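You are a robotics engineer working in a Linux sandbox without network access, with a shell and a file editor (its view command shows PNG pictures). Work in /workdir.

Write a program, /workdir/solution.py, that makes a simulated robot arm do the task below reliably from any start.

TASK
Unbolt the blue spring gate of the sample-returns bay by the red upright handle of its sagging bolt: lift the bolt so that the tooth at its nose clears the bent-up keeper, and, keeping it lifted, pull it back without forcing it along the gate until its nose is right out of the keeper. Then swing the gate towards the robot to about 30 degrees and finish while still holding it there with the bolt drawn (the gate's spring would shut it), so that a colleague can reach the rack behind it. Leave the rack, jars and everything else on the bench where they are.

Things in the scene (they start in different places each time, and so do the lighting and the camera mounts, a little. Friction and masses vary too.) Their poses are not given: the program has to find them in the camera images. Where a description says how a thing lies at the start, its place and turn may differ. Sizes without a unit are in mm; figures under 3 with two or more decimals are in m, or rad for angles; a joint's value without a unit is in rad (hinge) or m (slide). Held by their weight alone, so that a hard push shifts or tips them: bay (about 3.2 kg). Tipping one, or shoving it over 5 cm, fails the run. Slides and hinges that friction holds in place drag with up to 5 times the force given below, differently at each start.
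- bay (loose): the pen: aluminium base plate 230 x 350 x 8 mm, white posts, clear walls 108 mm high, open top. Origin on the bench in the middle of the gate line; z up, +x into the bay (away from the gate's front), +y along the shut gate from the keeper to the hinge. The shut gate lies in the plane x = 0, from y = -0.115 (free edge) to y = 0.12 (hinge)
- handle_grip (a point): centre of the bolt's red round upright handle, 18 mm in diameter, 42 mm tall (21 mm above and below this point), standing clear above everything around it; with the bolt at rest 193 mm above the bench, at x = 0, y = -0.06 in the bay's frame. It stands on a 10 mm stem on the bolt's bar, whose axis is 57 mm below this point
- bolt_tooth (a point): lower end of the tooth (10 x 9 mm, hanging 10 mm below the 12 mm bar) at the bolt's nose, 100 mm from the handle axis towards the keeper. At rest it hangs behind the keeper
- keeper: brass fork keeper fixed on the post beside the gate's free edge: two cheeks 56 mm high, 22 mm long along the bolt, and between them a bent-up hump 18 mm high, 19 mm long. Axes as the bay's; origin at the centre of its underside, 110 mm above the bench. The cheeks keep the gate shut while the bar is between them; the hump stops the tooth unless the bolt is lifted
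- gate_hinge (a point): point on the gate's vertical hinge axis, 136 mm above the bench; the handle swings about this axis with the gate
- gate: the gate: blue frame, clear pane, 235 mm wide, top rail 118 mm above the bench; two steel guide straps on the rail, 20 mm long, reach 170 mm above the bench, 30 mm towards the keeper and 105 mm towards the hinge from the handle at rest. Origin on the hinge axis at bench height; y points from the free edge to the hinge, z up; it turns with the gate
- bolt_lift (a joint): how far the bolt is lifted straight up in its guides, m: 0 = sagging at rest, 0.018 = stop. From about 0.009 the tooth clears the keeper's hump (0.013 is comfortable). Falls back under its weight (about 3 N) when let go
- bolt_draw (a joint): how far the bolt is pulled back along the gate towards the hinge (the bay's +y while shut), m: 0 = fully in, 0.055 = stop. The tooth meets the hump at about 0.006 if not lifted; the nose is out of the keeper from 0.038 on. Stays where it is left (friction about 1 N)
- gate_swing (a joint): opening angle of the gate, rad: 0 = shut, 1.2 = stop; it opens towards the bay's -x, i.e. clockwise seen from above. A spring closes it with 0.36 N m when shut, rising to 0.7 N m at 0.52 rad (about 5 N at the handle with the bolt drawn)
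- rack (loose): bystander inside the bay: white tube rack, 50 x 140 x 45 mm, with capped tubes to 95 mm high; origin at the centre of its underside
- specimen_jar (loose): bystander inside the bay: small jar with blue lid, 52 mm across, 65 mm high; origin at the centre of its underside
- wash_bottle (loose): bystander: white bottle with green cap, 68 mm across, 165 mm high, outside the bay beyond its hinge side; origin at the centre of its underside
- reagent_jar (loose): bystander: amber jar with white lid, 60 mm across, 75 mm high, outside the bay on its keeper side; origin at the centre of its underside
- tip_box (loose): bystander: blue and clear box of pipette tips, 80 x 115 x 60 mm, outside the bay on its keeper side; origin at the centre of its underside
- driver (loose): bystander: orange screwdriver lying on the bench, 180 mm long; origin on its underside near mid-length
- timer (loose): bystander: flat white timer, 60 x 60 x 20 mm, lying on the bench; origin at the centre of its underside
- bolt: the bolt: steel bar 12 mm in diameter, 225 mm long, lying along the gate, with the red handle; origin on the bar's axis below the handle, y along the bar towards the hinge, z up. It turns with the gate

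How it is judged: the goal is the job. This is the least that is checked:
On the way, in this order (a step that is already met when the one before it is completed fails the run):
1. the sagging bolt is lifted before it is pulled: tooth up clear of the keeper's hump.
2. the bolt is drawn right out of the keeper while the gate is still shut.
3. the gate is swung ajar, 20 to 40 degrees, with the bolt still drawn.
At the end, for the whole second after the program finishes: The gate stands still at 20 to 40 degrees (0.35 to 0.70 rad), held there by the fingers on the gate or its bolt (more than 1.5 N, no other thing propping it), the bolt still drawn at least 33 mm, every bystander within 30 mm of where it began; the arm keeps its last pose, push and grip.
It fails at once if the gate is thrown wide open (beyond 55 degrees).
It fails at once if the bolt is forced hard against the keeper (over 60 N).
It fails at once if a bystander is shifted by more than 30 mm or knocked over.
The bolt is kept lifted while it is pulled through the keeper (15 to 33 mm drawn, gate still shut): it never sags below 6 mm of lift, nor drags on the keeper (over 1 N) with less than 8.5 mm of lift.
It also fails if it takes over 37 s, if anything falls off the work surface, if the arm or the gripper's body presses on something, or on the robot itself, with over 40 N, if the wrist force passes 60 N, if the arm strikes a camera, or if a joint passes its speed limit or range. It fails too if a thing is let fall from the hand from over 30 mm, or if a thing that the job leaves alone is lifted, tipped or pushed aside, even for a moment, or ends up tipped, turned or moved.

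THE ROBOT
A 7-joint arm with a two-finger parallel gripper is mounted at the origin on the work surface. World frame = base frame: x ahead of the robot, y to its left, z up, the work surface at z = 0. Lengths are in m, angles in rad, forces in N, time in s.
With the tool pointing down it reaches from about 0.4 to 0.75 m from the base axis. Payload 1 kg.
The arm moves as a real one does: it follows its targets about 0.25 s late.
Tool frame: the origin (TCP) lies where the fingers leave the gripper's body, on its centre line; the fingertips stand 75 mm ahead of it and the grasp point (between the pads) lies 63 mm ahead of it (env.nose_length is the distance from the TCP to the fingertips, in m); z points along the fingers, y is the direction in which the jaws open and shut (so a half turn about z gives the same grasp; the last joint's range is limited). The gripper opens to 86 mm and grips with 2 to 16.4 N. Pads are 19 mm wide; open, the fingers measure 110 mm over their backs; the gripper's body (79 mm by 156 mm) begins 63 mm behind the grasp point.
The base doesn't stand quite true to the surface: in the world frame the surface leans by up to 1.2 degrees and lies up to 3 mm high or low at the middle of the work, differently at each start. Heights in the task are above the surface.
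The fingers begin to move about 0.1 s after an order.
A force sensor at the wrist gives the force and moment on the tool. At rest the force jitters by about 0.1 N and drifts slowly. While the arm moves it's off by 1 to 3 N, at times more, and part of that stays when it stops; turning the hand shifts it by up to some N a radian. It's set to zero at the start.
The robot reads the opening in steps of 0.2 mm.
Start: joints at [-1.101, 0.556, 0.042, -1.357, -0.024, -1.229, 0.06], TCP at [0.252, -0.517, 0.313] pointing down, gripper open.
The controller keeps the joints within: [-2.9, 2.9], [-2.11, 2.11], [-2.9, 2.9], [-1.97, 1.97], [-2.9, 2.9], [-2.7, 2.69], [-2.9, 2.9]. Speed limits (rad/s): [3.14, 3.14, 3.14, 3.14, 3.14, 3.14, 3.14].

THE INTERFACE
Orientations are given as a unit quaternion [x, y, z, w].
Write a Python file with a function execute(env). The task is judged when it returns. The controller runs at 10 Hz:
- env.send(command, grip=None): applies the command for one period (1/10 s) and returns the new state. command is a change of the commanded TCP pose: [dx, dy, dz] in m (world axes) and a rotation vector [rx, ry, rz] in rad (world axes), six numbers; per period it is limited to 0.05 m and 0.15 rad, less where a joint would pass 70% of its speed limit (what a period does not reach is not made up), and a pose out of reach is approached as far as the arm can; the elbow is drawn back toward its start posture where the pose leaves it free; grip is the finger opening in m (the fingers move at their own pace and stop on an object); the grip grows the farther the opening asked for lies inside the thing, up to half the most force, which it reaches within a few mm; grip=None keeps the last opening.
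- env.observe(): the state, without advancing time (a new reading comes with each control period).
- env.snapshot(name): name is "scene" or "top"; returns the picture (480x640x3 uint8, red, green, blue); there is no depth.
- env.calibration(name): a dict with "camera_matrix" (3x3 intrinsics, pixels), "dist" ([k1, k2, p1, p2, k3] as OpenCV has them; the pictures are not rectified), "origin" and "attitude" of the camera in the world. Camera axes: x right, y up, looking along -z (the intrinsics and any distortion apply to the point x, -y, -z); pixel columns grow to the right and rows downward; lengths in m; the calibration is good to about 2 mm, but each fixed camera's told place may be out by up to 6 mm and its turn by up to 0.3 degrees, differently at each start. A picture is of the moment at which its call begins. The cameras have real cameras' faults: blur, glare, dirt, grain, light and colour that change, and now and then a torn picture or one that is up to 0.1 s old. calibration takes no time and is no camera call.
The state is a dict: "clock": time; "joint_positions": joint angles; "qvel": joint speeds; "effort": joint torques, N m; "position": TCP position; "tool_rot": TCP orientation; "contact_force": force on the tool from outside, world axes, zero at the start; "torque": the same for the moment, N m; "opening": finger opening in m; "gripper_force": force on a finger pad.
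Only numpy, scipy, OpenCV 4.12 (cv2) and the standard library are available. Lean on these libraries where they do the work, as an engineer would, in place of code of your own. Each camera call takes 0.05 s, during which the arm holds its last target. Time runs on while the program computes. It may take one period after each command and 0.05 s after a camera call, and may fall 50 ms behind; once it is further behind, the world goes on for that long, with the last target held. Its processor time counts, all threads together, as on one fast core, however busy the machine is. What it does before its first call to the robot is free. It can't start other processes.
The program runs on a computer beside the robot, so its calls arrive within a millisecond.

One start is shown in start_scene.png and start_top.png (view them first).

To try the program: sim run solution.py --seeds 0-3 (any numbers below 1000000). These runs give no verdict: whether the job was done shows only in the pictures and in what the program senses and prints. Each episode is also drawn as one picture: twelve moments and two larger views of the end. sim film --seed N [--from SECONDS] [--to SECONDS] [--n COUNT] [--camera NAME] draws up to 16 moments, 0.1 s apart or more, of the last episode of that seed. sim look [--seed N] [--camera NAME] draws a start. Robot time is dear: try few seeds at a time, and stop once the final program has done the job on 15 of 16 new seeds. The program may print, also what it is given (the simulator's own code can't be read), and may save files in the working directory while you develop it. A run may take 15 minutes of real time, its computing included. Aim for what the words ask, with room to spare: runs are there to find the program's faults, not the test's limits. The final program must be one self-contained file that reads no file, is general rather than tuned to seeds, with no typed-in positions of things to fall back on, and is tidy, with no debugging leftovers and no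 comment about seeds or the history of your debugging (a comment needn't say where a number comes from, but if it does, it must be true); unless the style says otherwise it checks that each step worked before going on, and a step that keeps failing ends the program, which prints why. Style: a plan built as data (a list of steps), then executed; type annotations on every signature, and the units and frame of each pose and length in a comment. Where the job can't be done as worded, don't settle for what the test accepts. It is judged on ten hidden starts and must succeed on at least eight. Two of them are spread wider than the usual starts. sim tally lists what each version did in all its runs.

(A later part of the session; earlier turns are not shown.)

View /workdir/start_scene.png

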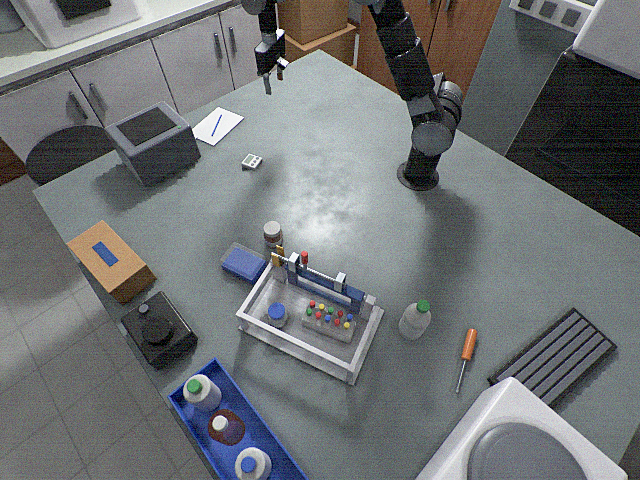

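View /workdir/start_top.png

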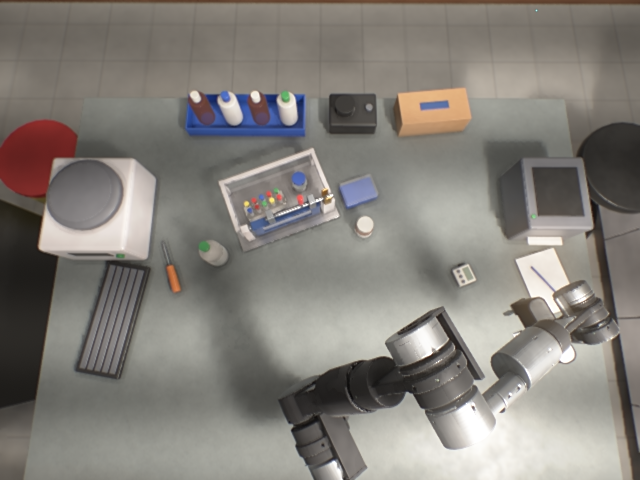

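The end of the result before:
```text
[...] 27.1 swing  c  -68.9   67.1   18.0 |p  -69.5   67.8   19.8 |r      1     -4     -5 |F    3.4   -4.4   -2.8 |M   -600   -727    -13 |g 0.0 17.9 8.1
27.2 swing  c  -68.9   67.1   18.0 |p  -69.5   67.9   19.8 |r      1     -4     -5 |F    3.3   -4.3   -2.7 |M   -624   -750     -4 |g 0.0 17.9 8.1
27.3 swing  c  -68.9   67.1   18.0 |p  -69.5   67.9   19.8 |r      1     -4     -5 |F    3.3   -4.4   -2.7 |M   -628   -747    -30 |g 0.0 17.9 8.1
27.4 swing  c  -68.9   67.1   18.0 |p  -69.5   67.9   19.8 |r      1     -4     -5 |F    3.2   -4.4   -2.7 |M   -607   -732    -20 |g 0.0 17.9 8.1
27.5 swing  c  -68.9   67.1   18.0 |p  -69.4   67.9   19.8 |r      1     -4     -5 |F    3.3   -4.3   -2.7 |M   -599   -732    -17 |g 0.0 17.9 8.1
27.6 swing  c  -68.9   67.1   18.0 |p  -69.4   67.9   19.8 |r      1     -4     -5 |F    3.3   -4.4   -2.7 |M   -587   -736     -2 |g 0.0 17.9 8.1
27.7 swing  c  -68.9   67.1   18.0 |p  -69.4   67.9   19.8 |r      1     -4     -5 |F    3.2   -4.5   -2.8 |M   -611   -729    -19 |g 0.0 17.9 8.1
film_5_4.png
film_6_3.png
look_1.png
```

View /workdir/pics/film_6_3.png

```bash
cd /workdir; cat > v4.py <<'E'
import pickle,sys,cv2,numpy as np
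d=pickle.load(open(sys.argv[1],'rb'))
r=[np.vstack([cv2.resize(i[0][140:300,220:380],None,fx=3,fy=3,interpolation=cv2.INTER_CUBIC),cv2.resize(i[1][140:300,260:420],None,fx=3,fy=3,interpolation=cv2.INTER_CUBIC)]) for i in d['ims']]
cv2.imwrite('v.png',np.hstack(r)[...,::-1])
E
python3 v4.py e2.pkl
```

View /workdir/v.png

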